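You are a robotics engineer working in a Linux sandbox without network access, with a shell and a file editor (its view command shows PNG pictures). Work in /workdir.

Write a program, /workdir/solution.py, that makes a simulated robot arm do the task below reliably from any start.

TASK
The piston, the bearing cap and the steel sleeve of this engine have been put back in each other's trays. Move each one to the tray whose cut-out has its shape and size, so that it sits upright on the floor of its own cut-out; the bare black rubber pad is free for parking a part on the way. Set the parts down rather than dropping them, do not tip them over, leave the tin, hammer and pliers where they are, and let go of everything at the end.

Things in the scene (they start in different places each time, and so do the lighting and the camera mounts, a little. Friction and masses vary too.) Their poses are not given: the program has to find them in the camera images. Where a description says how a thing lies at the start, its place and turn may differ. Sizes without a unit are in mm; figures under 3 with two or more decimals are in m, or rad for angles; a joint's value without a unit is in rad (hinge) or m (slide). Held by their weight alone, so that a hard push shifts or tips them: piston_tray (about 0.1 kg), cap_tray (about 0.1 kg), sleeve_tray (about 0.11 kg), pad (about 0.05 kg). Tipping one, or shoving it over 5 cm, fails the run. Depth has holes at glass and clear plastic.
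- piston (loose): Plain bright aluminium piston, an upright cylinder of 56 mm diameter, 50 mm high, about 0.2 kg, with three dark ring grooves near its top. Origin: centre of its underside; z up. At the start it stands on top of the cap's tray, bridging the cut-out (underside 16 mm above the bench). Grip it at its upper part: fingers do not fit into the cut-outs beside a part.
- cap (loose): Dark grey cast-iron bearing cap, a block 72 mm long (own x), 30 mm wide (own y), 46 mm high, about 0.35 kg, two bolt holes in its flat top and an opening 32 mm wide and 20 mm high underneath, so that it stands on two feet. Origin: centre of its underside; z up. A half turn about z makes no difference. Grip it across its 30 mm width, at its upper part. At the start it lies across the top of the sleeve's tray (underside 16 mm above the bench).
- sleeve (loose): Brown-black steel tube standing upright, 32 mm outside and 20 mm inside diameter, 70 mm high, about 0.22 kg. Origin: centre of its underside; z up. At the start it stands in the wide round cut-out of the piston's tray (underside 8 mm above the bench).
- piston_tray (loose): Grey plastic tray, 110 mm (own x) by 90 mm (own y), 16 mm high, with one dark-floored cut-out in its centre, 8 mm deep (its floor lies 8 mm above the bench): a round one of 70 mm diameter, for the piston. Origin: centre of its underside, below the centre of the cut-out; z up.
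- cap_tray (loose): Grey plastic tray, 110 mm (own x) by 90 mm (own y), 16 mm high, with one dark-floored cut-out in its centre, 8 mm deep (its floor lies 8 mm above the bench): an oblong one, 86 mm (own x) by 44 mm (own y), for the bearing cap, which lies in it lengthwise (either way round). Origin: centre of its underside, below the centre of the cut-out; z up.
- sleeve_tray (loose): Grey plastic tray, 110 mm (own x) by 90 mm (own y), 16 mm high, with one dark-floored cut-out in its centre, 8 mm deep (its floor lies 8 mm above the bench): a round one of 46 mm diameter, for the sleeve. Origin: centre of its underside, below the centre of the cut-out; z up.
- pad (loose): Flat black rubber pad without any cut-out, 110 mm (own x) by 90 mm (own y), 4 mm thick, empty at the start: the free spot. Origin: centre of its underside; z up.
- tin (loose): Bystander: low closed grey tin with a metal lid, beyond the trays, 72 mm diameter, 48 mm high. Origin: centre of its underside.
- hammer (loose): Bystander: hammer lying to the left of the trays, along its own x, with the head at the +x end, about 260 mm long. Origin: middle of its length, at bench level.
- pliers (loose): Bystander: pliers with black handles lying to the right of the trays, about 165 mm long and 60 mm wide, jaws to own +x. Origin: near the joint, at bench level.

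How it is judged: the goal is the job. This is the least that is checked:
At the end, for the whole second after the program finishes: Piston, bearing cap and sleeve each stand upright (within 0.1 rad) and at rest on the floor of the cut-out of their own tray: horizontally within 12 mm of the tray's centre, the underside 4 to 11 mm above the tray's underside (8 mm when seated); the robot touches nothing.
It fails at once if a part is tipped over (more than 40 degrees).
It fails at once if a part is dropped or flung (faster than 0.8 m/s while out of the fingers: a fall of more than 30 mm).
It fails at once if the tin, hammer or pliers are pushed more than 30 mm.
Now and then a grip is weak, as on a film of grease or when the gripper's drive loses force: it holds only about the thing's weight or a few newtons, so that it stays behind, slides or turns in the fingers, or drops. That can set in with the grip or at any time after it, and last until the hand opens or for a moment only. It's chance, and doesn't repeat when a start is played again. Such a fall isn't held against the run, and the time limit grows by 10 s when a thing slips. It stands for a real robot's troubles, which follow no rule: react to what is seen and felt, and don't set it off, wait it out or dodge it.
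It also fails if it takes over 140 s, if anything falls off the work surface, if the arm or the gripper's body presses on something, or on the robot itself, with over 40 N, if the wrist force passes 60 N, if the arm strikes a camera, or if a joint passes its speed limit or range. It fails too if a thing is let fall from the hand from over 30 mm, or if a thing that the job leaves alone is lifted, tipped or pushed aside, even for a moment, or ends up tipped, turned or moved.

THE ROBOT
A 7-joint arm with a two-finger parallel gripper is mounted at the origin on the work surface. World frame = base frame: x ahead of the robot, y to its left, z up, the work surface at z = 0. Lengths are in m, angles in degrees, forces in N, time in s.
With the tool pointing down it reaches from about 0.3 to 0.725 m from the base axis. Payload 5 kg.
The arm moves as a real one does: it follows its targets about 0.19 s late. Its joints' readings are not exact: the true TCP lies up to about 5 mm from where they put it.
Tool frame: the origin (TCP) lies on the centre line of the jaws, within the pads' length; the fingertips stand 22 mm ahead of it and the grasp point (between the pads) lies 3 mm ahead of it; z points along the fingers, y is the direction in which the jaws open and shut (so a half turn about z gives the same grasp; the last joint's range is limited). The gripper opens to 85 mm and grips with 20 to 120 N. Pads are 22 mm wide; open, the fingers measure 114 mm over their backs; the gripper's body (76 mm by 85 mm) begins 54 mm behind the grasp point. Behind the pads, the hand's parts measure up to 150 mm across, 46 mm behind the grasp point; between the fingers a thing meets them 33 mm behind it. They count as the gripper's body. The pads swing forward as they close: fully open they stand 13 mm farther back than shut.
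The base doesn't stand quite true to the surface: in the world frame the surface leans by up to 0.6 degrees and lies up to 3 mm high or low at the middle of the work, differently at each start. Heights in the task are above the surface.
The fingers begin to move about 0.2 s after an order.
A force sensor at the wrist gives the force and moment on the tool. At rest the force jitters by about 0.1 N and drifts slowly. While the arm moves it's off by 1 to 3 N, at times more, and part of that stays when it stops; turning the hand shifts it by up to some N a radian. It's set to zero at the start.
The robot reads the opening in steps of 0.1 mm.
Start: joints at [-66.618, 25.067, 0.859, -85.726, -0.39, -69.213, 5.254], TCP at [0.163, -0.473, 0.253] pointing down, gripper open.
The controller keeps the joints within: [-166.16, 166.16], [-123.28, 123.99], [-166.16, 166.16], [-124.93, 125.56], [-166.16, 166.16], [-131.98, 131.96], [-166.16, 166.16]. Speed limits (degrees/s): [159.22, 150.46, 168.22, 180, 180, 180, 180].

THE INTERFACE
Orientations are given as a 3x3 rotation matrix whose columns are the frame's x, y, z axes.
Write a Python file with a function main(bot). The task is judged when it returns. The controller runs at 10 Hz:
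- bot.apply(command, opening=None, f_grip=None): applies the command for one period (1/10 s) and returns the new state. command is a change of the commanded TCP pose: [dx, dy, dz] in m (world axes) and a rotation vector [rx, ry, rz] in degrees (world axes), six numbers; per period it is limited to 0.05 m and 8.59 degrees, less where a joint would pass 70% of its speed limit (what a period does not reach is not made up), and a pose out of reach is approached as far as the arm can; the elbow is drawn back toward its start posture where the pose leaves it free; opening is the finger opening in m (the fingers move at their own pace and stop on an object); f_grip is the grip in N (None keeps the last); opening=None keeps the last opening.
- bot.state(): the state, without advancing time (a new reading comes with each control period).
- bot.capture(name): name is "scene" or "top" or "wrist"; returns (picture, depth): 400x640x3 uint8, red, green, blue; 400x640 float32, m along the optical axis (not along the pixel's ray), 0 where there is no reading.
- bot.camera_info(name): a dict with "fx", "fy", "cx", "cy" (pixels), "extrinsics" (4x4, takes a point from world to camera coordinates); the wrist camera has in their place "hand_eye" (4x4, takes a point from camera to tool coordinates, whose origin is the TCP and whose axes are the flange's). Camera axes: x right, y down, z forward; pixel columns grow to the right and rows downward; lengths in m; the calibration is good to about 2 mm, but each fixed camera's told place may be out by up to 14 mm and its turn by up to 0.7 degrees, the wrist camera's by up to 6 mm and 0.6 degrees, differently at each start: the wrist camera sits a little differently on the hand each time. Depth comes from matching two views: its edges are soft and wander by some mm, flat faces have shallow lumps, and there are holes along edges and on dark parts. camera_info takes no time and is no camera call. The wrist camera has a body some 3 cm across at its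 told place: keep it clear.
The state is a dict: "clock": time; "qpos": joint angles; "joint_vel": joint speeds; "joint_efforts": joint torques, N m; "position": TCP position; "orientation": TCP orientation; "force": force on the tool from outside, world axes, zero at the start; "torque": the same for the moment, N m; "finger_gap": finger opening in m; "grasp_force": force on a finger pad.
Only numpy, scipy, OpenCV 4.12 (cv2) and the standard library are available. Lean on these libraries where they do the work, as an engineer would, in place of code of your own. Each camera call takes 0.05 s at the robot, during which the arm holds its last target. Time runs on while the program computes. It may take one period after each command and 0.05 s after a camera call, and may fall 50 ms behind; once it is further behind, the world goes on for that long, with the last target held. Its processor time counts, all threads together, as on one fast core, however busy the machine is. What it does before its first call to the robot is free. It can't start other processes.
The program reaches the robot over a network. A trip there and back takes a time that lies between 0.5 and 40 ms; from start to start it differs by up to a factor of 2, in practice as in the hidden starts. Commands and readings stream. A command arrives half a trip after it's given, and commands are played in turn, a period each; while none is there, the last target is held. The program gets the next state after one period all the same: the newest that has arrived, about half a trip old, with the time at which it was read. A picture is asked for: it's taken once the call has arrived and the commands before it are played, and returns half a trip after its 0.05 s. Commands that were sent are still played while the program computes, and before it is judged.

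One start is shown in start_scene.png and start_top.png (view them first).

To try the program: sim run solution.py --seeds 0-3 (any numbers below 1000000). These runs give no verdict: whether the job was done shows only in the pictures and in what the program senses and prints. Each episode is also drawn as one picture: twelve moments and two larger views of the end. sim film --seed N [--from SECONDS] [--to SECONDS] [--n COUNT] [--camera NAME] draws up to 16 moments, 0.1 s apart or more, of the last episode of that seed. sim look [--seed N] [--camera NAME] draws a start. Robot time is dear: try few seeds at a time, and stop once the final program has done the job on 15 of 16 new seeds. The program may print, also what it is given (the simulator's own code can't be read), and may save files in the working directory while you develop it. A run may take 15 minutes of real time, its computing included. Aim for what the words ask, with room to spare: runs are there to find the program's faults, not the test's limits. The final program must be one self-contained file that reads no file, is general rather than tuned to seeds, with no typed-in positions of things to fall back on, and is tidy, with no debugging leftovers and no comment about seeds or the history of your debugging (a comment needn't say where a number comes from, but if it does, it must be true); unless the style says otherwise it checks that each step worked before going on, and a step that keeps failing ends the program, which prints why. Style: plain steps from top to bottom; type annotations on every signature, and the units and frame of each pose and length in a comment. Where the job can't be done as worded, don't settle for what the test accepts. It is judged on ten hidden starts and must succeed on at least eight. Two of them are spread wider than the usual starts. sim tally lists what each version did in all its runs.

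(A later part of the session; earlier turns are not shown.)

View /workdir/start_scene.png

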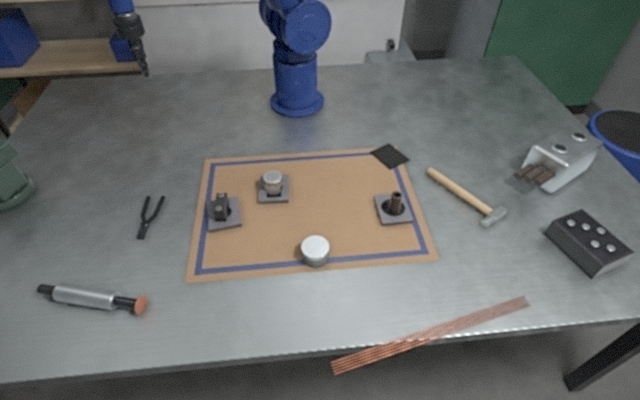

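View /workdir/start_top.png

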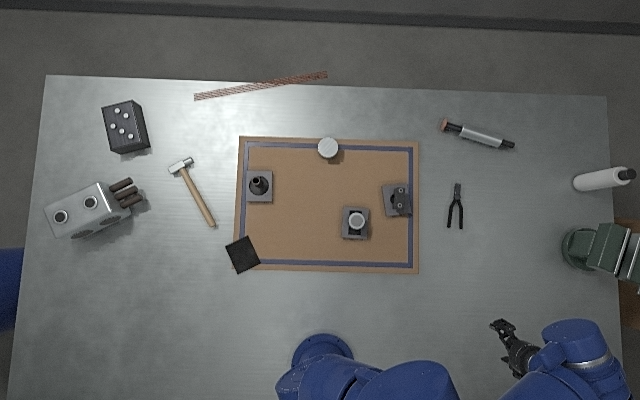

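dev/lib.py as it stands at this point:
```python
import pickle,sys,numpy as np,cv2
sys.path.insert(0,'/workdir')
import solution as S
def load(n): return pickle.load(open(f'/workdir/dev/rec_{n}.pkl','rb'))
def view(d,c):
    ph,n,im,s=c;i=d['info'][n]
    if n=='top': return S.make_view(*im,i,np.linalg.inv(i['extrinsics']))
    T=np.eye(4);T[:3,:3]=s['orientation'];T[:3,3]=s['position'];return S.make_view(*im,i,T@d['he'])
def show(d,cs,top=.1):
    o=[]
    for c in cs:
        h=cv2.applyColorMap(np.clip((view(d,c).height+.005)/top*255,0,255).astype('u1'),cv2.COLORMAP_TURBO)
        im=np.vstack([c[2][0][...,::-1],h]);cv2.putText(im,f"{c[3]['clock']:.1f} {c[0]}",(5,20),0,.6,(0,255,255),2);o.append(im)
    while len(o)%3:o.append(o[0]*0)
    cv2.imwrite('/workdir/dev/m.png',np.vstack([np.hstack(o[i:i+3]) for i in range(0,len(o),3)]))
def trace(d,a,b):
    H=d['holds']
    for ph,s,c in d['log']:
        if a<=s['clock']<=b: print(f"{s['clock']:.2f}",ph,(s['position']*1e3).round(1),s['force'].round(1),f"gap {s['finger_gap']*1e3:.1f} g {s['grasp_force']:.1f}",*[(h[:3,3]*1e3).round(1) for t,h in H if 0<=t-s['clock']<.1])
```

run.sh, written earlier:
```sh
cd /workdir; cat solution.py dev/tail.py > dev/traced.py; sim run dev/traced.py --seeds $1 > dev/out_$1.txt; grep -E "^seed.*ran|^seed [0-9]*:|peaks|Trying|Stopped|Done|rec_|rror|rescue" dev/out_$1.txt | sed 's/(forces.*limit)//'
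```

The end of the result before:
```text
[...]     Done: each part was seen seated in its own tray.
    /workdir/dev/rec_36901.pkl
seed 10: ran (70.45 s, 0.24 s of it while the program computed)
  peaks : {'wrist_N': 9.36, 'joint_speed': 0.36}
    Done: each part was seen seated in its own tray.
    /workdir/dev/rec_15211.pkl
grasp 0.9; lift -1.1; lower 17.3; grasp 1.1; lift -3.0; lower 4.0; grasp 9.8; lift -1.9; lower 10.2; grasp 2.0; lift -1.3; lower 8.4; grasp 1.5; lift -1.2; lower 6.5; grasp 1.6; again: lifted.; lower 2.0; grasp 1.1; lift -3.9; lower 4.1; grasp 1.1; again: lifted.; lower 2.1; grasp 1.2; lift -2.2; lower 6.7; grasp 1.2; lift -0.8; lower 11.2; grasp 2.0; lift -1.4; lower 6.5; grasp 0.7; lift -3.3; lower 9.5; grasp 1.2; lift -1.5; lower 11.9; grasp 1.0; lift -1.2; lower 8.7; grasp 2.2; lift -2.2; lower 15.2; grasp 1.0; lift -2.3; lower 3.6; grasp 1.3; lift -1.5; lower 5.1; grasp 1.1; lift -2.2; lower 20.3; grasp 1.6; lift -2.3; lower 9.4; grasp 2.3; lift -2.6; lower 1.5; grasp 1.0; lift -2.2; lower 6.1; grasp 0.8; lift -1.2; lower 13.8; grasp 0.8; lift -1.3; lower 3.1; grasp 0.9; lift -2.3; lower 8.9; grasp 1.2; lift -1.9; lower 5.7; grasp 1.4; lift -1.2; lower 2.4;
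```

```bash
cd /workdir/dev; python3 - <<'E'
from lib import *
d=load(14848);trace(d,25.8,29.2);print();trace(d,53.8,57.2)
E
sed -n '/^seed 6/,/Done/p' out_5-10.txt
```

View /workdir/pics/film_14_6.png

```text
25.85 /grasp [ 563.  -133.6   52. ] [-4.5 -1.3  0. ] gap 59.9 g 0.0
25.95 /grasp [ 563.  -133.5   52.1] [-4.6 -1.4  0.1] gap 44.7 g 0.0
26.05 /grasp [ 562.9 -133.4   52.1] [-4.6 -1.4  0.2] gap 39.1 g 0.0
26.15 /grasp [ 562.9 -133.4   52.1] [-4.7 -1.5  0. ] gap 36.0 g 0.0
26.25 /grasp [ 562.9 -133.4   52.1] [-4.4 -1.4  0.1] gap 34.0 g 0.0
26.35 /grasp [ 562.3 -133.3   52.1] [-4.7 -1.4 -1. ] gap 32.0 g 0.0
26.45 /grasp [ 561.6 -133.3   52.1] [-3.4 -1.5 -0.7] gap 30.0 g 1.7
26.55 /grasp [ 561.  -133.1   52.2] [-4.6 -2.  -3.5] gap 29.7 g 20.0
26.65 /grasp [ 560.7 -132.9   53.1] [-4.5 -1.1 -4.4] gap 29.7 g 20.1
26.75 /grasp [ 561.4 -133.1   54.6] [-5.  -0.5 -1.2] gap 29.7 g 19.9 [ 0.9  0.  37. ]
26.91 /lift [ 562.7 -133.5   56.3] [-5.2 -0.8 -1.5] gap 29.7 g 19.9
27.01 /lift [ 562.7 -133.5   56.8] [-4.4 -0.7 -1.8] gap 29.7 g 19.9
27.11 /lift [ 562.6 -133.3   58.4] [-4.6 -1.3 -1.8] gap 29.7 g 19.9
27.21 /lift [ 562.8 -133.3   61.4] [-5.6 -1.5 -1.8] gap 29.6 g 19.9
27.31 /lift [ 563.2 -133.5   64.5] [-5.1 -0.9 -0.8] gap 29.6 g 19.9
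27.41 /lift [ 563.4 -133.5   66.2] [-5.  -0.6 -1.4] gap 29.6 g 19.9 [-0.5  0.  48.6]
27.57 /rescue [ 563.4 -133.5   66.4] [-3.9 -1.1 -1.3] gap 29.6 g 19.9
27.68 /rescue [ 563.4 -133.5   66.4] [-3.7 -1.4 -1.4] gap 29.6 g 19.9 [-0.4  0.  48.7]
27.84 /rescue/lower [ 563.4 -133.5   66.4] [-4.  -1.8 -1.1] gap 29.6 g 19.9
27.94 /rescue/lower [ 563.3 -133.6   66.4] [-4.3 -0.9 -1.4] gap 29.6 g 19.9
28.04 /rescue/lower [ 563.1 -134.2   66.5] [-4.4 -0.8 -1.6] gap 29.6 g 19.9
28.14 /rescue/lower [ 563.1 -134.    66.5] [-5.1 -2.3  0.1] gap 29.6 g 20.0 [-0.4  0.  48.8]
28.30 /rescue/lower [ 563.2 -133.7   66.5] [-4.7 -2.4 -0.2] gap 29.6 g 20.0
28.40 /rescue/lower [ 563.2 -133.7   66.6] [-4.9 -2.3 -0.1] gap 29.6 g 20.0
28.50 /rescue/lower [ 563.2 -133.7   66.5] [-4.9 -2.4 -0.2] gap 29.6 g 20.0
28.60 /rescue/lower [ 563.2 -133.7   66.5] [-4.6 -1.8  0.1] gap 29.6 g 20.0 [-0.4  0.  48.8]
28.76 /rescue/lower [ 562.6 -133.6   65.1] [-4.  -2.8  1.6] gap 29.6 g 21.3
28.86 /rescue/lower [ 562.8 -133.6   64.1] [-4.5 -1.8  2. ] gap 29.6 g 22.0
28.96 /release [ 562.8 -133.5   63.9] [-4.6 -2.8  0.8] gap 29.6 g 22.0
29.06 /release [ 562.8 -133.3   63.9] [-4.4 -3.3  2.2] gap 29.6 g 22.2
29.16 /release [ 562.8 -133.3   63.9] [-4.7 -1.4  0.1] gap 41.6 g 0.0

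53.86 /grasp [ 389.2 -186.8   63.9] [0.  0.  0.2] gap 84.9 g 0.0
53.96 /grasp [ 389.3 -186.7   63.9] [ 0.1 -0.   0.2] gap 73.9 g 0.0
54.06 /grasp [ 389.3 -186.7   63.9] [0.  0.2 0.2] gap 59.9 g 0.0
54.16 /grasp [ 389.3 -186.7   63.8] [0.  0.1 0.2] gap 44.7 g 0.0
54.26 /grasp [ 389.3 -186.7   63.8] [0.1 0.2 0.2] gap 41.1 g 0.0
54.36 /grasp [ 389.3 -186.7   63.8] [0.1 0.2 0.2] gap 38.0 g 0.0
54.46 /grasp [ 389.2 -186.6   63.8] [ 1.  -0.1  0.4] gap 36.0 g 0.0
54.56 /grasp [ 388.5 -186.2   64.4] [ 0.5  0.  -0.2] gap 34.0 g 0.2
54.66 /grasp [ 388.6 -186.1   65.6] [-0.5  0.1 -2.7] gap 32.2 g 13.6
54.76 /grasp [ 388.7 -186.    66.6] [-0.2  0.1 -2.5] gap 32.0 g 20.3
54.86 /grasp [ 388.6 -185.9   67.2] [ 0.1  0.  -2.6] gap 32.0 g 20.3
54.96 /grasp [ 388.5 -185.9   67.6] [ 0.1 -0.  -2.8] gap 32.0 g 20.3 [ 0.8  0.  54. ]
55.12 /lift [ 388.3 -186.1   68. ] [-0.4  0.1  0.6] gap 30.5 g 21.6
55.22 /lift [ 387.7 -186.    68.7] [ 0.4 -0.7 -2.2] gap 30.5 g 20.9
55.32 /lift [ 386.8 -185.5   71.1] [ 0.   0.2 -1.7] gap 30.5 g 19.9
55.42 /lift [ 387.7 -185.6   76.1] [-1.1 -0.3 -1.6] gap 30.5 g 19.9
55.52 /lift [ 389.6 -186.1   81.2] [-0.8  0.3 -1.7] gap 30.3 g 19.9
55.62 /lift [ 390.2 -186.3   83.8] [-0.1 -0.2 -1.3] gap 30.3 g 19.9
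55.72 /lift [ 390.  -186.3   84.1] [ 0.3  0.5 -1.3] gap 30.3 g 19.9 [ 0.   0.  73.4]
55.88 /rescue [ 389.7 -186.2   84.1] [ 0.4  0.2 -1.5] gap 30.3 g 19.9
55.98 /rescue [ 389.7 -186.3   84.1] [ 0.5  0.4 -1.5] gap 30.3 g 19.9 [-0.   0.  73.4]
56.15 /rescue/lower [ 389.5 -186.5   84.3] [ 0.2  0.3 -1.1] gap 30.3 g 19.9
56.25 /rescue/lower [ 389.3 -186.7   84.4] [ 0.2  0.3 -1.3] gap 30.3 g 19.9
56.35 /rescue/lower [ 389.3 -186.7   84.4] [ 0.3  0.3 -1.4] gap 30.3 g 19.9
56.45 /rescue/lower [ 389.4 -186.8   84.4] [ 0.3  0.4 -1.2] gap 30.3 g 19.9 [ 0.1  0.  73.7]
56.62 /rescue/lower [ 389.3 -186.8   84.4] [ 0.3  0.5 -1. ] gap 30.3 g 19.9
56.72 /rescue/lower [ 389.3 -186.8   84.4] [ 0.3  0.5 -1. ] gap 30.3 g 19.9
56.82 /rescue/lower [ 389.3 -186.8   84.3] [1.1 0.7 2. ] gap 30.3 g 20.3
56.92 /rescue/lower [ 389.  -186.8   83.6] [0.7 0.7 2.1] gap 30.3 g 20.8
57.02 /release [ 389.1 -187.    83.3] [1.1 0.7 1.1] gap 30.3 g 20.9
57.12 /release [ 389.1 -187.    83.4] [ 0.6  0.6 -0.2] gap 30.3 g 20.8
seed 6: ran (93.84 s, 0.39 s of it while the program computed)
  peaks (forces smoothed over 0.04 s; joint_speed as a share of its limit): {'wrist_N': 14.95, 'joint_speed': 0.42}
  printed:
    cal [ 0.7 -3.   5. ]
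    0.2 survey {'piston': array([648.,  60.]), 'cap': array([ 565., -137.]), 'sleeve': array([ 389., -191.])}[526. 262.] Fmax 0.0
    4.3 measure_pad [528.  264.1   6.3] yaw 3.3 tilt 0.0 Fmax 2.0
    6.8 measure_part [646.2  61.6  17.1] yaw 64.2 tilt 0.0 | 15.7 Fmax 1.4
    10.3 grasp [645.3  61.3  52.7] yaw 31.2 tilt 0.1 Fmax 1.5
    11.0 lift [ 0.1  0.  34.9] yaw 0.0 tilt 0.0 Fmax -1.2
    15.8 lower [528.1 263.7  41.6] yaw 31.1 tilt 0.1 Fmax 6.5
    19.0 measure_part [527.7 264.5   6. ] yaw 32.2 tilt 0.0 | 3.9 Fmax 0.5
    21.5 measure_cutout [649.3  61.4   9.3] yaw -7.1 tilt 0.0 Fmax 3.0
    22.9 measure_part [ 562.9 -133.2   17.2] yaw 11.5 tilt 0.0 | 15.7 Fmax 1.4
    26.8 grasp [ 561.4 -133.1   54.6] yaw 11.5 tilt 0.2 Fmax 1.6
    Trying again: the cap slid in the fingers as it was lifted.
    28.9 lower [ 562.8 -133.6   64.1] yaw 11.6 tilt 0.0 Fmax 2.0
    28.9 rescue [ 562.8 -133.6   64.1] yaw 11.6 tilt 0.0 Fmax 2.0
    31.8 measure_cutout [649.3  62.    9.2] yaw -7.0 tilt 0.0 Fmax 1.4
    33.2 measure_part [ 562.1 -132.7   17.5] yaw 11.9 tilt 0.0 | 15.7 Fmax 1.9
    37.0 grasp [ 561.1 -132.7   54.5] yaw 11.9 tilt 0.1 Fmax 1.1
    37.7 lift [ 1.6  0.  34.8] yaw 0.0 tilt 0.0 Fmax -3.9
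    43.3 lower [648.   61.9  44.2] yaw -7.0 tilt 0.1 Fmax 4.1
    46.5 measure_cutout [648.8  61.6   9.1] yaw -7.1 tilt 0.0 Fmax 0.4
    47.0 measure_part [648.9  62.1   8.8] yaw -6.8 tilt 0.0 | 7.6 Fmax -0.0
    50.0 measure_cutout [ 567.2 -136.     9.6] yaw -73.4 tilt 0.0 Fmax 0.7
    51.5 measure_part [ 389.1 -186.3   10.1] yaw -84.9 tilt 0.0 | 7.6 Fmax 1.4
    55.0 grasp [ 388.5 -185.9   67.6] yaw -72.9 tilt 0.0 Fmax 1.1
    Trying again: the sleeve slid in the fingers as it was lifted.
    56.9 lower [ 389.  -186.8   83.6] yaw -72.9 tilt 0.1 Fmax 2.1
    56.9 rescue [ 389.  -186.8   83.6] yaw -72.9 tilt 0.1 Fmax 2.1
    60.1 measure_cutout [ 567.5 -136.2    9.5] yaw -19.9 tilt 0.0 Fmax 1.5
    61.4 measure_part [ 389.5 -186.6   10.2] yaw -65.4 tilt 0.0 | 7.6 Fmax 0.9
    65.1 grasp [ 389.4 -186.8   67.9] yaw -72.8 tilt 0.1 Fmax 1.2
    66.0 lift [ 1.3  0.  53.9] yaw 0.0 tilt 0.0 Fmax -2.2
    70.6 lower [ 567.2 -135.4   63.3] yaw -72.9 tilt 0.1 Fmax 6.7
    72.9 measure_cutout [ 566.9 -135.3    9.5] yaw 13.4 tilt 0.0 Fmax 0.6
    73.2 measure_part [ 568.3 -136.     8.7] yaw -72.9 tilt 0.0 | 7.4 Fmax 0.3
    76.1 measure_cutout [ 387.6 -190.9   10.6] yaw -62.6 tilt 0.0 Fmax 0.9
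    78.4 measure_part [528.1 264.7   5.8] yaw -60.6 tilt 0.0 | 3.9 Fmax 2.3
    81.8 grasp [527.1 263.8  43.4] yaw -16.7 tilt 0.2 Fmax 1.2
    82.8 lift [ 1.3  0.  35.8] yaw 0.0 tilt 0.0 Fmax -0.8
    89.2 lower [ 385.8 -190.6   46.8] yaw -16.8 tilt 0.0 Fmax 11.2
    92.1 measure_cutout [ 386.3 -190.6   10.2] yaw -5.4 tilt 0.0 Fmax 0.9
    92.5 measure_part [ 387.1 -189.6   10.3] yaw -14.2 tilt 0.0 | 7.9 Fmax 0.2
    Done: each part was seen seated in its own tray.
seed 6 drawn, picture: /workdir/pics/film_14_6.png
seed 7 drawn, picture: /workdir/pics/film_14_7.png
seed 8 drawn, picture: /workdir/pics/film_14_8.png
seed 9 drawn, picture: /workdir/pics/film_14_9.png
seed 10 drawn, picture: /workdir/pics/film_14_10.png
6 run
```

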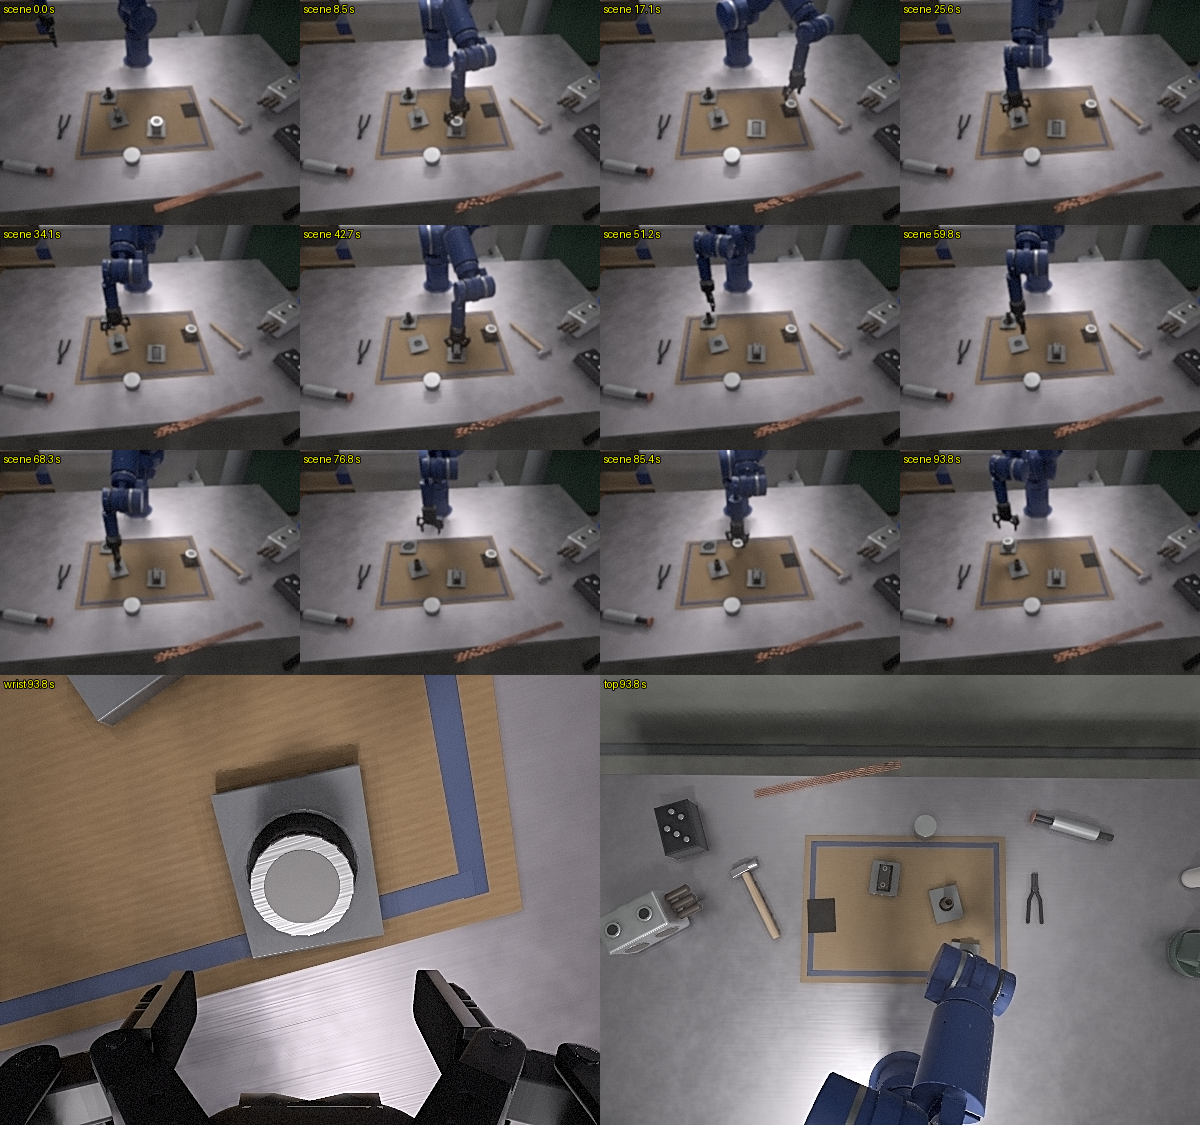

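```bash
cd /workdir/dev; cat > fault.py <<'E'

_ap=_B.apply
def _faulty(s,cmd,opening=None,f=None):
    if not hasattr(s,'rng'):
        s.rng=np.random.default_rng(int(abs(s.b.camera_info('top')['extrinsics'][0,3])*1e7));s.done=set();s.n=0;s.left=0;s.at=s.rng.integers(3,16)
    g=s.b.state()['finger_gap'];k='piston' if g>.05 else 'sleeve' if g>.031 else 'cap'
    if s.left:
        s.left-=1
        if opening is not None: s.left=0
        elif s.left==0: opening=0.0
    elif s.ph[-1]=='carry' and 'rescue' not in s.ph and k not in s.done and s.n>=0:
        s.n+=1
        if s.n==s.at:
            s.done.add(k);s.left=int(s.rng.choice([1,2,99]));opening=g+.003;s.n=-1;s.at=s.rng.integers(3,16)
            print('Trying-FAULT',k,s.left,round(s.b.state()['clock'],1))
    if s.ph[-1]=='grasp': s.n=0
    return _ap(s,cmd,opening,f)
_B.apply=_faulty
E
sed 's#dev/tail.py#dev/tail.py dev/fault.py#; s#traced#faulty#g' run.sh > runf.sh; rm -f rec_*; sh runf.sh 11-14
```

```text
seed 11: ran (53.28 s, 0.32 s of it while the program computed)
  peaks : {'wrist_N': 6.83, 'joint_speed': 0.3}
    Trying-FAULT piston 99 11.3
    Trying again: the piston slid in the fingers on the way.
    16.0 rescue [582.7  55.7  49.1] yaw 16.4 tilt 4.5 Fmax 6.1
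    Trying-FAULT cap 99 41.2
    Trying again: the cap slid in the fingers on the way.
    45.0 rescue [594.8 234.9  74.6] yaw -14.0 tilt 0.1 Fmax 6.7
    Stopped: the cap is not seen standing where it should be.
    /workdir/dev/rec_96410.pkl
seed 12: ran (97.34 s, 0.33 s of it while the program computed)
  peaks : {'wrist_N': 34.78, 'joint_speed': 0.43}
    Trying-FAULT piston 99 11.9
    Trying again: the piston slid in the fingers on the way.
    14.6 rescue [585.6 238.7  82.1] yaw 59.2 tilt 0.1 Fmax 1.3
    Trying-FAULT cap 2 40.0
    Trying again: the cap slid in the fingers on the way.
    44.6 rescue [449.  -95.7  63.4] yaw -11.4 tilt 0.1 Fmax 30.5
    Trying-FAULT sleeve 2 74.5
    Done: each part was seen seated in its own tray.
    /workdir/dev/rec_38586.pkl
seed 13: ran (106.68 s, 0.38 s of it while the program computed)
  peaks : {'wrist_N': 24.73, 'joint_speed': 0.37}
    Trying-FAULT piston 1 11.2
    Trying again: the piston slid in the fingers on the way.
    19.4 rescue [614.4 119.4  48.8] yaw 21.0 tilt 0.1 Fmax 29.5
    Trying-FAULT cap 1 43.1
    Trying again: the cap slid in the fingers on the way.
    44.5 rescue [ 577.  -123.2   62. ] yaw -5.8 tilt 0.1 Fmax 17.6
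    Done: each part was seen seated in its own tray.
    /workdir/dev/rec_14660.pkl
seed 14: ran (83.32 s, 0.21 s of it while the program computed)
  peaks : {'wrist_N': 16.21, 'joint_speed': 0.28}
    Trying-FAULT piston 1 10.5
    Trying again: the piston slid in the fingers on the way.
    15.8 rescue [ 598.7 -228.7   55. ] yaw 10.3 tilt 0.2 Fmax 6.6
    Trying-FAULT cap 1 28.7
    Trying again: the cap slid in the fingers on the way.
    30.9 rescue [518.8  50.8  65. ] yaw -10.5 tilt 0.2 Fmax 16.3
    Done: each part was seen seated in its own tray.
    /workdir/dev/rec_10479.pkl
```

```bash
cd /workdir/dev; python3 - <<'E'
from lib import *
d=load(96410);trace(d,11.2,16);print();trace(d,41,46)
cs=[c for c in d['caps'] if c[3]['clock']>40];cs.sort(key=lambda c:c[3]['clock']);print([round(c[3]['clock'],1) for c in cs]);show(d,cs[:6])
d=load(38586);print();trace(d,39.9,44.8)
E
sed -n '/^seed 11/,/Stopped/p' out_11-14.txt;  sed -n '/^seed 13/,/Done/p' out_11-14.txt
```

View /workdir/dev/m.png

```text
11.28 /carry [558.6 151.5  59.1] [ 2.2  1.3 -2.1] gap 54.5 g 21.5
11.38 /carry [561.1 145.2  59.5] [ 1.3  2.  -1.2] gap 54.5 g 21.5 [ 1.1  0.  34.3]
11.54 /carry [566.5 127.   60.2] [ 1.8  1.2 -0.9] gap 57.4 g 0.0
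11.64 /carry [569.5 116.6  60.8] [2.4 1.6 0.2] gap 57.5 g 0.1 [ 6.5  0.  48. ]
11.81 /rescue [575.7  93.2  60.5] [ 3.8 -0.5 -0. ] gap 57.5 g 0.4
11.91 /rescue [576.6  86.   59.1] [1.2 0.4 2.1] gap 57.5 g 1.4
12.01 /rescue [576.5  85.3  58.5] [2.  1.2 4.7] gap 57.5 g 2.6
12.11 /rescue [576.6  85.3  58.5] [1.8 0.6 4.1] gap 57.5 g 2.4
12.21 /rescue [576.7  86.1  58.5] [ 2.3 -0.1  3.9] gap 57.5 g 2.5
12.31 /rescue [576.7  87.1  58.4] [ 2.3 -0.8  4. ] gap 57.5 g 2.5
12.41 /rescue [576.7  88.   58.5] [ 2.4 -0.1  4. ] gap 57.5 g 2.5
12.51 /rescue [576.6  88.7  58.5] [ 2.  -0.4  3.4] gap 57.5 g 2.4 [ 7.9  0.  47.9]
12.73 /rescue/lift [576.5  89.2  58.1] [ 2.3 -1.   6.1] gap 57.5 g 3.7
12.83 /rescue/lift [576.2  89.1  58.1] [3.4 0.2 4.2] gap 57.5 g 3.6
12.93 /rescue/lift [574.8  88.7  58.3] [ 1.9  1.  -1. ] gap 57.5 g 2.7
13.03 /rescue/lift [573.4  88.2  59.8] [ 1.8  0.4 -2.3] gap 57.5 g 2.6
13.13 /rescue/lift [574.4  88.2  64.9] [ 1.3  0.4 -1.4] gap 57.5 g 2.6
13.23 /rescue/lift [576.1  89.   69.9] [ 1.2  1.3 -0.9] gap 57.5 g 2.6
13.33 /rescue/lift [576.6  89.3  71.9] [ 2.1  1.5 -1.7] gap 57.5 g 2.6 [ 7.3  0.  48. ]
13.50 /rescue/carry [576.3  89.4  71.9] [ 2.   1.1 -1.7] gap 57.5 g 2.6
13.60 /rescue/carry [575.9  89.   73.5] [ 0.8  2.  -2.4] gap 57.5 g 2.6 [ 3.5  0.  48.1]
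13.77 /rescue/carry [581.2  80.7  77.8] [ 2.5  2.3 -0.7] gap 57.5 g 2.6
13.87 /rescue/carry [581.   71.5  75.4] [ 2.7  1.4 -1.9] gap 57.5 g 2.6 [ 7.2  0.  48. ]
14.03 /rescue/carry [583.3  59.   73.3] [ 2.8  1.8 -1.3] gap 57.5 g 2.6
14.12 /rescue/carry [583.1  55.8  72.3] [ 2.2  1.2 -2. ] gap 57.5 g 2.6
14.22 /rescue/carry [582.2  55.2  72.3] [ 2.3  1.5 -2.2] gap 57.5 g 2.6
14.32 /rescue [581.9  55.1  72.3] [ 2.2  1.5 -2. ] gap 57.5 g 2.6 [ 7.2  0.  48. ]
14.48 /rescue/lower [582.5  55.3  72.7] [ 2.3  1.4 -1.6] gap 57.5 g 2.6
14.58 /rescue/lower [582.7  55.3  72.7] [ 2.4  1.3 -1.4] gap 57.5 g 2.6
14.68 /rescue/lower [582.2  55.1  71.5] [ 2.   1.7 -1.2] gap 57.5 g 2.6
14.78 /rescue/lower [581.4  54.9  69.3] [ 1.9  1.5 -2. ] gap 57.5 g 2.6 [ 7.3  0.  48. ]
14.95 /rescue/lower [583.4  55.4  66. ] [ 2.7  1.5 -1.5] gap 57.5 g 2.6
15.05 /rescue/lower [584.1  55.6  64.8] [ 2.4  1.3 -1.7] gap 57.5 g 2.6
15.15 /rescue/lower [583.5  55.5  62.9] [ 2.1  1.4 -1.4] gap 57.5 g 2.6
15.25 /rescue/lower [582.9  55.5  60.5] [ 2.   1.8 -2.2] gap 57.5 g 2.6 [ 7.8  0.  47.9]
15.42 /rescue/lower [582.5  55.5  57.1] [ 1.9  1.4 -2.3] gap 57.5 g 2.6
15.52 /rescue/lower [582.6  55.6  55.7] [ 1.9  1.6 -2.1] gap 57.5 g 2.6
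15.62 /rescue/lower [582.7  55.6  54.2] [ 2.5  1.7 -1.6] gap 57.5 g 2.6
15.72 /rescue/lower [582.6  55.7  52.3] [ 2.3  1.2 -1.4] gap 57.5 g 2.6 [ 7.6  0.  47.9]
15.88 /rescue/lower [582.4  55.7  49.6] [2.  1.8 2.3] gap 57.5 g 2.6
15.98 /rescue/lower [582.7  55.7  49.1] [2.4 2.1 0.7] gap 57.5 g 1.6

41.01 /carry [625.2 294.7  58.4] [ 1.5  0.5 -3.4] gap 29.7 g 22.2
41.11 /carry [625.3 294.2  58.6] [ 2.4  1.  -3.3] gap 29.7 g 22.2 [-0.2  0.  34.7]
41.27 /carry [620.  290.6  57.8] [ 0.9  0.7 -3.6] gap 29.7 g 22.2
41.38 /carry [618.4 286.2  58.4] [ 1.8  1.3 -2.8] gap 29.7 g 22.2 [-0.2  0.  34.8]
41.54 /carry [611.6 269.5  59.1] [ 1.   1.3 -1.1] gap 32.8 g 0.3
41.64 /carry [608.2 262.   59.6] [3.  0.9 0.3] gap 32.8 g 0.6 [ 0.9  0.  47.1]
41.80 /rescue [596.9 242.1  59.2] [ 0.2 -1.7 -3. ] gap 32.8 g 1.4
41.90 /rescue [595.4 235.1  61.2] [ 0.6 -0.8 -1.8] gap 32.8 g 0.8
42.00 /rescue [596.4 235.4  61.4] [ 0.7  0.3 -0.4] gap 32.8 g 0.5
42.10 /rescue [596.5 235.7  61.2] [ 1.6 -0.5  1.2] gap 32.8 g 1.1
42.20 /rescue [596.1 235.6  60.8] [ 2.7 -1.1  5. ] gap 32.8 g 3.2
42.30 /rescue [596.  235.6  60.6] [ 3.  -1.4  6.7] gap 32.8 g 3.7
42.40 /rescue [596.  235.6  60.6] [ 3.1 -1.3  6.6] gap 32.8 g 3.7
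42.50 /rescue [596.  235.6  60.6] [ 3.2 -1.4  6.6] gap 32.8 g 3.7
42.60 /rescue [596.  235.6  60.6] [ 3.1 -1.5  6.7] gap 32.8 g 3.7
42.70 /rescue [596.  235.6  60.6] [ 2.9 -1.4  6.7] gap 32.8 g 3.7
42.80 /rescue [596.  235.6  60.6] [ 3.  -1.5  6.5] gap 32.8 g 3.7
42.90 /rescue [596.  235.6  60.6] [ 3.1 -1.4  6.7] gap 32.8 g 3.7
43.00 /rescue [596.  235.6  60.6] [ 3.  -1.5  6.6] gap 32.8 g 3.7
43.10 /rescue [596.  235.6  60.6] [ 3.  -1.5  6.7] gap 32.8 g 3.7
43.20 /rescue [596.  235.7  60.7] [ 3.  -1.5  6.6] gap 32.8 g 3.7 [ 2.4  0.  50.5]
43.42 /rescue/lift [596.  235.6  60.6] [ 3.  -1.5  6.6] gap 32.8 g 3.7
43.52 /rescue/lift [596.  235.6  60.6] [ 2.9 -1.5  6.7] gap 32.8 g 3.7
43.62 /rescue/lift [596.  235.6  60.7] [ 2.2 -1.3  3.5] gap 32.8 g 3.1
43.73 /rescue/lift [594.2 235.   63. ] [ 0.7 -0.8 -1.2] gap 32.8 g 0.8
43.83 /rescue/lift [593. 234.  68.] [ 0.2 -0.5 -0.2] gap 32.8 g 0.4
43.92 /rescue/lift [593.4 233.9  72.2] [ 0.3 -0.5 -0.4] gap 32.8 g 0.4
44.02 /rescue/lift [594.6 234.2  74.1] [ 1.4  0.5 -0.2] gap 32.8 g 0.0
44.12 /rescue/lift [594.8 234.3  74.5] [ 1.4  0.5 -0.2] gap 32.8 g 0.0
44.29 /rescue [594.9 234.   74.6] [1.3 0.4 0.3] gap 32.8 g 0.0
44.39 /rescue [595.1 233.5  74.7] [1.4 0.4 0.2] gap 32.8 g 0.0
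44.49 /rescue [595.2 233.4  74.8] [1.2 0.2 0. ] gap 32.8 g 0.0
44.59 /rescue [595.2 233.4  74.8] [1.2 0.3 0.1] gap 32.8 g 0.0
44.69 /rescue [595.2 233.4  74.8] [1.3 0.4 0.2] gap 32.8 g 0.0
44.79 /rescue [595.2 233.5  74.8] [1.6 0.5 0.2] gap 32.8 g 0.0
44.89 /rescue [594.9 234.5  74.7] [ 1.7  0.2 -0.2] gap 32.8 g 0.0
45.05 /release [594.8 235.   74.6] [ 1.4  0.3 -0. ] gap 32.8 g 0.0
45.15 /release [594.8 235.   74.6] [ 1.3  0.2 -0. ] gap 32.8 g 0.0
45.25 /release [594.8 235.   74.6] [1.3 0.3 0.1] gap 44.7 g 0.0
45.35 /release [594.8 234.9  74.6] [1.3 0.3 0.1] gap 59.5 g 0.0
45.45 /release [594.8 235.   74.6] [1.3 0.2 0. ] gap 73.6 g 0.0
45.55 /release [594.8 235.   74.6] [1.3 0.2 0.1] gap 84.7 g 0.0
45.65 /release [594.8 235.   74.6] [1.3 0.3 0. ] gap 84.9 g 0.0
45.75 /release [593.7 234.3  74.8] [ 1.3 -0.  -0.7] gap 84.9 g 0.0
45.85 /release [593.2 233.9  78.7] [ 1.7  0.1 -1.4] gap 84.9 g 0.0
45.95 /release [593.1 235.1  89.2] [ 1.2  0.9 -0.1] gap 84.9 g 0.0
[41.7, 47.8, 49.1, 50.8, 51.9]

39.97 /carry [ 522.1 -169.    66.4] [ 0.9 -0.1 -3.8] gap 29.7 g 22.4 [-0.4  0.  36.3]
40.13 /carry [ 500.6 -155.4   65.8] [-1.6 -0.4 -5.2] gap 29.7 g 22.4
40.23 /carry [ 492.9 -148.6   66.4] [ 0.6 -1.1 -3.4] gap 29.7 g 22.4 [-0.4  0.  36.3]
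40.39 /carry [ 475.4 -132.7   65.8] [-0.3 -0.8 -1.2] gap 32.8 g 0.0
40.49 /carry [ 468.4 -123.6   66.3] [ 1.6 -2.7  0.3] gap 32.8 g 1.1 [18.   0.  65.4]
40.66 /rescue [ 455.  -103.6   66.3] [ 1.1 -1.2  1.4] gap 29.9 g 18.3
40.76 /rescue [451.6 -96.6  66.4] [-0.4 -0.5 -2.5] gap 29.8 g 18.4
40.86 /rescue [452.2 -95.5  66.4] [ 0.4 -0.3 -2.3] gap 29.8 g 18.3
40.96 /rescue [452.4 -96.1  66.5] [ 0.8 -0.6 -2.6] gap 29.8 g 18.3
41.06 /rescue [452.3 -96.4  66.6] [ 0.8 -0.8 -2.9] gap 29.8 g 18.4
41.16 /rescue [452.3 -96.   66.7] [ 0.6 -1.1 -2.7] gap 29.8 g 18.6
41.26 /rescue [452.3 -95.5  66.8] [ 0.7 -1.2 -2.9] gap 29.8 g 18.6
41.36 /rescue [452.2 -95.3  66.7] [ 0.4 -0.9 -2.5] gap 29.8 g 18.6
41.46 /rescue [451.9 -95.2  66.1] [ 4.8 -0.  15. ] gap 29.8 g 21.7
41.56 /rescue [451.8 -95.3  65.9] [ 3.2  1.1 22.1] gap 29.8 g 23.0
41.66 /rescue [451.8 -95.3  65.9] [ 3.8  0.5 20.1] gap 29.8 g 22.8
41.76 /rescue [451.8 -95.2  66. ] [ 4.6  0.2 18.5] gap 29.8 g 22.4
41.86 /rescue [451.8 -95.2  66. ] [ 5.1 -0.  16.8] gap 29.8 g 22.2
41.96 /rescue [451.7 -95.3  66. ] [ 4.7 -0.4 15.2] gap 29.8 g 21.7
42.06 /rescue [451.6 -95.3  66. ] [ 4.2 -0.6 13.6] gap 29.8 g 21.4
42.16 /rescue [451.5 -95.3  66.1] [ 4.  -0.6 12.7] gap 29.8 g 21.2
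42.26 /rescue [451.4 -95.3  65.9] [ 7.3  0.1 24.1] gap 29.8 g 23.1
42.36 /rescue [451.3 -95.4  65.8] [ 6.4 -0.3 25.5] gap 29.8 g 23.2
42.46 /rescue [451.2 -95.4  65.9] [ 6.5 -0.4 23.2] gap 29.8 g 22.8
42.56 /rescue [451.2 -95.4  65.9] [ 6.5 -0.6 22.2] gap 29.8 g 22.5
42.66 /rescue [451.1 -95.4  65.9] [ 5.4 -1.  21.2] gap 29.8 g 22.4
42.76 /rescue [451.  -95.4  65.9] [ 5.4 -1.2 19.6] gap 29.8 g 22.1
42.86 /rescue [450.9 -95.4  66. ] [ 5.2 -1.2 18.8] gap 29.8 g 22.0
42.96 /rescue [450.9 -95.4  66. ] [ 5.2 -1.2 18.5] gap 29.8 g 21.9
43.06 /rescue [450.8 -95.5  65.8] [ 8.3 -0.4 30.5] gap 29.8 g 24.0
43.16 /rescue [450.7 -95.4  65.7] [ 7.7 -0.7 30.3] gap 29.8 g 23.9
43.26 /rescue [450.7 -95.5  65.8] [ 7.3 -0.7 29.2] gap 29.8 g 23.6
43.36 /rescue [450.6 -95.4  65.8] [ 7.2 -1.  28.3] gap 29.8 g 23.6
43.46 /rescue [450.6 -95.5  65.8] [ 7.5 -1.2 27. ] gap 29.8 g 23.3
43.56 /rescue [450.5 -95.5  65.8] [ 6.9 -1.3 26. ] gap 29.8 g 23.1 [18.1  0.  65.2]
43.73 /rescue/lower [450.4 -95.5  65.8] [ 6.8 -1.1 24.9] gap 29.8 g 22.9
43.83 /rescue/lower [450.4 -95.5  65.8] [ 7.3 -1.4 26.3] gap 29.8 g 23.1
43.92 /rescue/lower [449.9 -95.4  65.4] [-1.5 -0.7 22.6] gap 29.7 g 17.6
44.02 /rescue/lower [449.5 -95.6  64.9] [ 0.5 -0.5 27.7] gap 29.6 g 17.9 [18.3  0.  64.2]
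44.19 /rescue/lower [449.1 -95.7  64.3] [ 1.8 -1.2 23.6] gap 29.3 g 18.9
44.29 /rescue/lower [449.  -95.7  64.1] [ 2.  -1.7 23.6] gap 29.3 g 19.1
44.39 /rescue/lower [448.9 -95.6  63.8] [-0.3 -2.  24.5] gap 29.3 g 19.6
44.49 /rescue/lower [448.9 -95.6  63.6] [-1.4 -0.4 28.9] gap 29.3 g 20.2
44.59 /rescue/lower [449.  -95.7  63.4] [-1.7 -0.5 30. ] gap 29.3 g 20.7
44.69 /release [448.9 -95.6  63.4] [-1.   0.8 30.1] gap 29.3 g 20.7
44.79 /release [448.9 -95.6  63.4] [ 0.3 -2.5 27.6] gap 29.3 g 20.5
seed 11: ran (53.28 s, 0.32 s of it while the program computed)
  peaks (forces smoothed over 0.04 s; joint_speed as a share of its limit): {'wrist_N': 6.83, 'joint_speed': 0.3}
  printed:
    cal [ 5.2 -2.5 -1.3]
    0.2 survey {'piston': array([544., 159.]), 'cap': array([613., 303.]), 'sleeve': array([ 353., -274.])}[ 661. -238.] Fmax 0.0
    3.6 measure_pad [ 671.1 -242.7    2.5] yaw 0.0 tilt 0.0 Fmax 2.3
    6.5 measure_part [557.2 156.   12.2] yaw 20.2 tilt 0.0 | 15.7 Fmax 0.7
    10.3 grasp [556.1 155.3  47.7] yaw 16.3 tilt 0.2 Fmax 1.3
    10.9 lift [ 1.2  0.  34.4] yaw 0.0 tilt 0.0 Fmax -1.7
    Trying-FAULT piston 99 11.3
    Trying again: the piston slid in the fingers on the way.
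    13.4 lift [ 7.3  0.  48. ] yaw -0.0 tilt 4.6 Fmax 6.1
    16.0 lower [582.7  55.7  49.1] yaw 16.4 tilt 4.5 Fmax 2.3
    16.0 rescue [582.7  55.7  49.1] yaw 16.4 tilt 4.5 Fmax 6.1
    18.4 measure_part [585.3  58.8  -3.5] yaw 14.4 tilt 0.0 | -0.4 Fmax 1.4
    21.9 grasp [584.7  57.3  40.3] yaw 16.3 tilt 0.1 Fmax 1.4
    23.4 lift [ 1.2  0.  40. ] yaw 0.0 tilt 0.0 Fmax -1.7
    28.9 lower [ 670.1 -243.5   42.4] yaw 16.3 tilt 0.1 Fmax 4.4
    31.7 measure_part [ 671.7 -243.6    2.2] yaw 18.7 tilt 0.0 | 3.7 Fmax 1.3
    34.4 measure_cutout [555.4 160.    4.7] yaw -15.1 tilt 0.0 Fmax 1.8
    36.1 measure_part [626.  295.4  12.2] yaw -13.1 tilt 0.0 | 15.8 Fmax 1.6
    40.3 grasp [626.3 295.2  51. ] yaw -13.1 tilt 0.1 Fmax 1.3
    40.9 lift [-0.3  0.  34.7] yaw 0.0 tilt 0.0 Fmax -3.2
    Trying-FAULT cap 99 41.2
    Trying again: the cap slid in the fingers on the way.
    45.0 rescue [594.8 234.9  74.6] yaw -14.0 tilt 0.1 Fmax 6.7
    47.8 measure_cutout [553.  153.    4.3] yaw -15.2 tilt 0.0 Fmax 1.7
    Stopped: the cap is not seen standing where it should be.
seed 11 drawn, picture: /workdir/pics/film_18_11.png
seed 12 drawn, picture: /workdir/pics/film_18_12.png
seed 13 drawn, picture: /workdir/pics/film_18_13.png
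seed 14 drawn, picture: /workdir/pics/film_18_14.png
4 run
seed 13: ran (106.68 s, 0.38 s of it while the program computed)
  peaks (forces smoothed over 0.04 s; joint_speed as a share of its limit): {'wrist_N': 24.73, 'joint_speed': 0.37}
  printed:
    cal [ 0.6 -3.9  3.6]
    0.2 survey {'piston': array([592., 232.]), 'cap': array([ 595., -221.]), 'sleeve': array([409., 232.])}[719. -89.] Fmax 0.0
    3.9 measure_pad [ 704.1 -101.1    3.1] yaw -15.1 tilt 0.0 Fmax 1.8
    6.7 measure_part [576.5 215.9  16. ] yaw 21.1 tilt 0.0 | 15.6 Fmax 1.9
    10.2 grasp [575.5 215.3  51.4] yaw 21.5 tilt 0.1 Fmax 1.5
    10.9 lift [-0.2  0.  34.9] yaw 0.0 tilt 0.0 Fmax -1.7
    Trying-FAULT piston 1 11.2
    Trying again: the piston slid in the fingers on the way.
    15.3 lift [ 0.2  0.  49. ] yaw 0.0 tilt 0.0 Fmax 16.3
    19.4 lower [614.4 119.4  48.8] yaw 21.0 tilt 0.1 Fmax 7.0
    19.4 rescue [614.4 119.4  48.8] yaw 21.0 tilt 0.1 Fmax 29.5
    21.9 measure_part [ 6.151e+02  1.198e+02 -2.000e-01] yaw 10.9 tilt 0.0 | -0.5 Fmax 1.0
    25.5 grasp [614.2 117.8  42.7] yaw 21.4 tilt 0.2 Fmax 1.8
    26.6 lift [ 0.7  0.  40. ] yaw 0.0 tilt 0.0 Fmax -2.0
    31.6 lower [ 703.3 -101.9   42.6] yaw 21.5 tilt 0.1 Fmax 5.4
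    33.9 measure_part [ 705.1 -101.5    2.6] yaw 7.5 tilt 0.0 | 3.5 Fmax 0.7
    36.2 measure_cutout [570.8 217.5   8.7] yaw -20.6 tilt 0.0 Fmax 2.6
    38.2 measure_part [ 578.2 -231.    15. ] yaw -1.1 tilt 0.0 | 15.6 Fmax 0.8
    41.9 grasp [ 577.9 -231.8   53.1] yaw -1.1 tilt 0.1 Fmax 1.9
    42.5 lift [ 0.2  0.  34.7] yaw 0.0 tilt 0.0 Fmax -3.0
    Trying-FAULT cap 1 43.1
    Trying again: the cap slid in the fingers on the way.
    44.5 lower [ 577.  -123.2   62. ] yaw -5.8 tilt 0.1 Fmax 17.6
    44.5 rescue [ 577.  -123.2   62. ] yaw -5.8 tilt 0.1 Fmax 17.6
    47.8 measure_cutout [570.9 217.8   8.5] yaw -20.0 tilt 0.0 Fmax 1.3
    49.7 measure_part [ 572.  -123.1   -0.7] yaw 0.2 tilt 0.0 | -0.6 Fmax 2.0
    53.2 grasp [ 570.6 -124.8   42.6] yaw 0.1 tilt 0.2 Fmax 0.8
    54.7 lift [-0.1  0.  39.9] yaw 0.0 tilt 0.0 Fmax -3.0
    60.9 lower [570.8 216.9  48.2] yaw -20.1 tilt 0.1 Fmax 10.3
    63.5 measure_cutout [570.2 217.6   8.6] yaw -20.4 tilt 0.0 Fmax 1.6
    64.7 measure_part [570.9 216.5   8.3] yaw -20.2 tilt 0.0 | 7.6 Fmax 0.3
    66.7 measure_cutout [ 582.6 -232.     7.6] yaw 66.8 tilt 0.0 Fmax 2.0
    69.9 measure_part [396.2 215.2   9. ] yaw 22.3 tilt 0.0 | 7.4 Fmax 2.6
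    73.5 grasp [395.1 213.9  64.8] yaw 22.3 tilt 0.2 Fmax 0.8
    74.4 lift [ 1.2  0.  55. ] yaw 0.0 tilt 0.0 Fmax -1.3
    81.4 lower [ 581.4 -233.3   61.7] yaw 22.3 tilt 0.1 Fmax 2.4
    84.6 measure_cutout [ 581.9 -232.     7.4] yaw 10.7 tilt 0.0 Fmax 0.9
    85.0 measure_part [ 583.2 -233.3    6.6] yaw 27.5 tilt 0.0 | 7.3 Fmax 0.0
    88.2 measure_cutout [389.9 216.9   9.7] yaw -59.3 tilt 0.0 Fmax 1.5
    91.2 measure_part [ 705.3 -100.7    2.9] yaw 41.3 tilt 0.0 | 3.5 Fmax 1.6
    94.7 grasp [ 703.9 -102.2   40.8] yaw 44.0 tilt 0.2 Fmax 1.7
    96.2 lift [-0.   0.  36.2] yaw 0.0 tilt 0.0 Fmax -1.9
    102.6 lower [389.3 215.8  45.6] yaw 44.0 tilt 0.1 Fmax 11.9
    104.9 measure_cutout [389.1 215.9   9.6] yaw -10.2 tilt 0.0 Fmax 0.4
    105.3 measure_part [390.  216.5   9.4] yaw 41.0 tilt 0.0 | 7.8 Fmax -0.1
    Done: each part was seen seated in its own tray.
seed 13 drawn, picture: /workdir/pics/film_18_13.png
seed 14 drawn, picture: /workdir/pics/film_18_14.png
4 run
```

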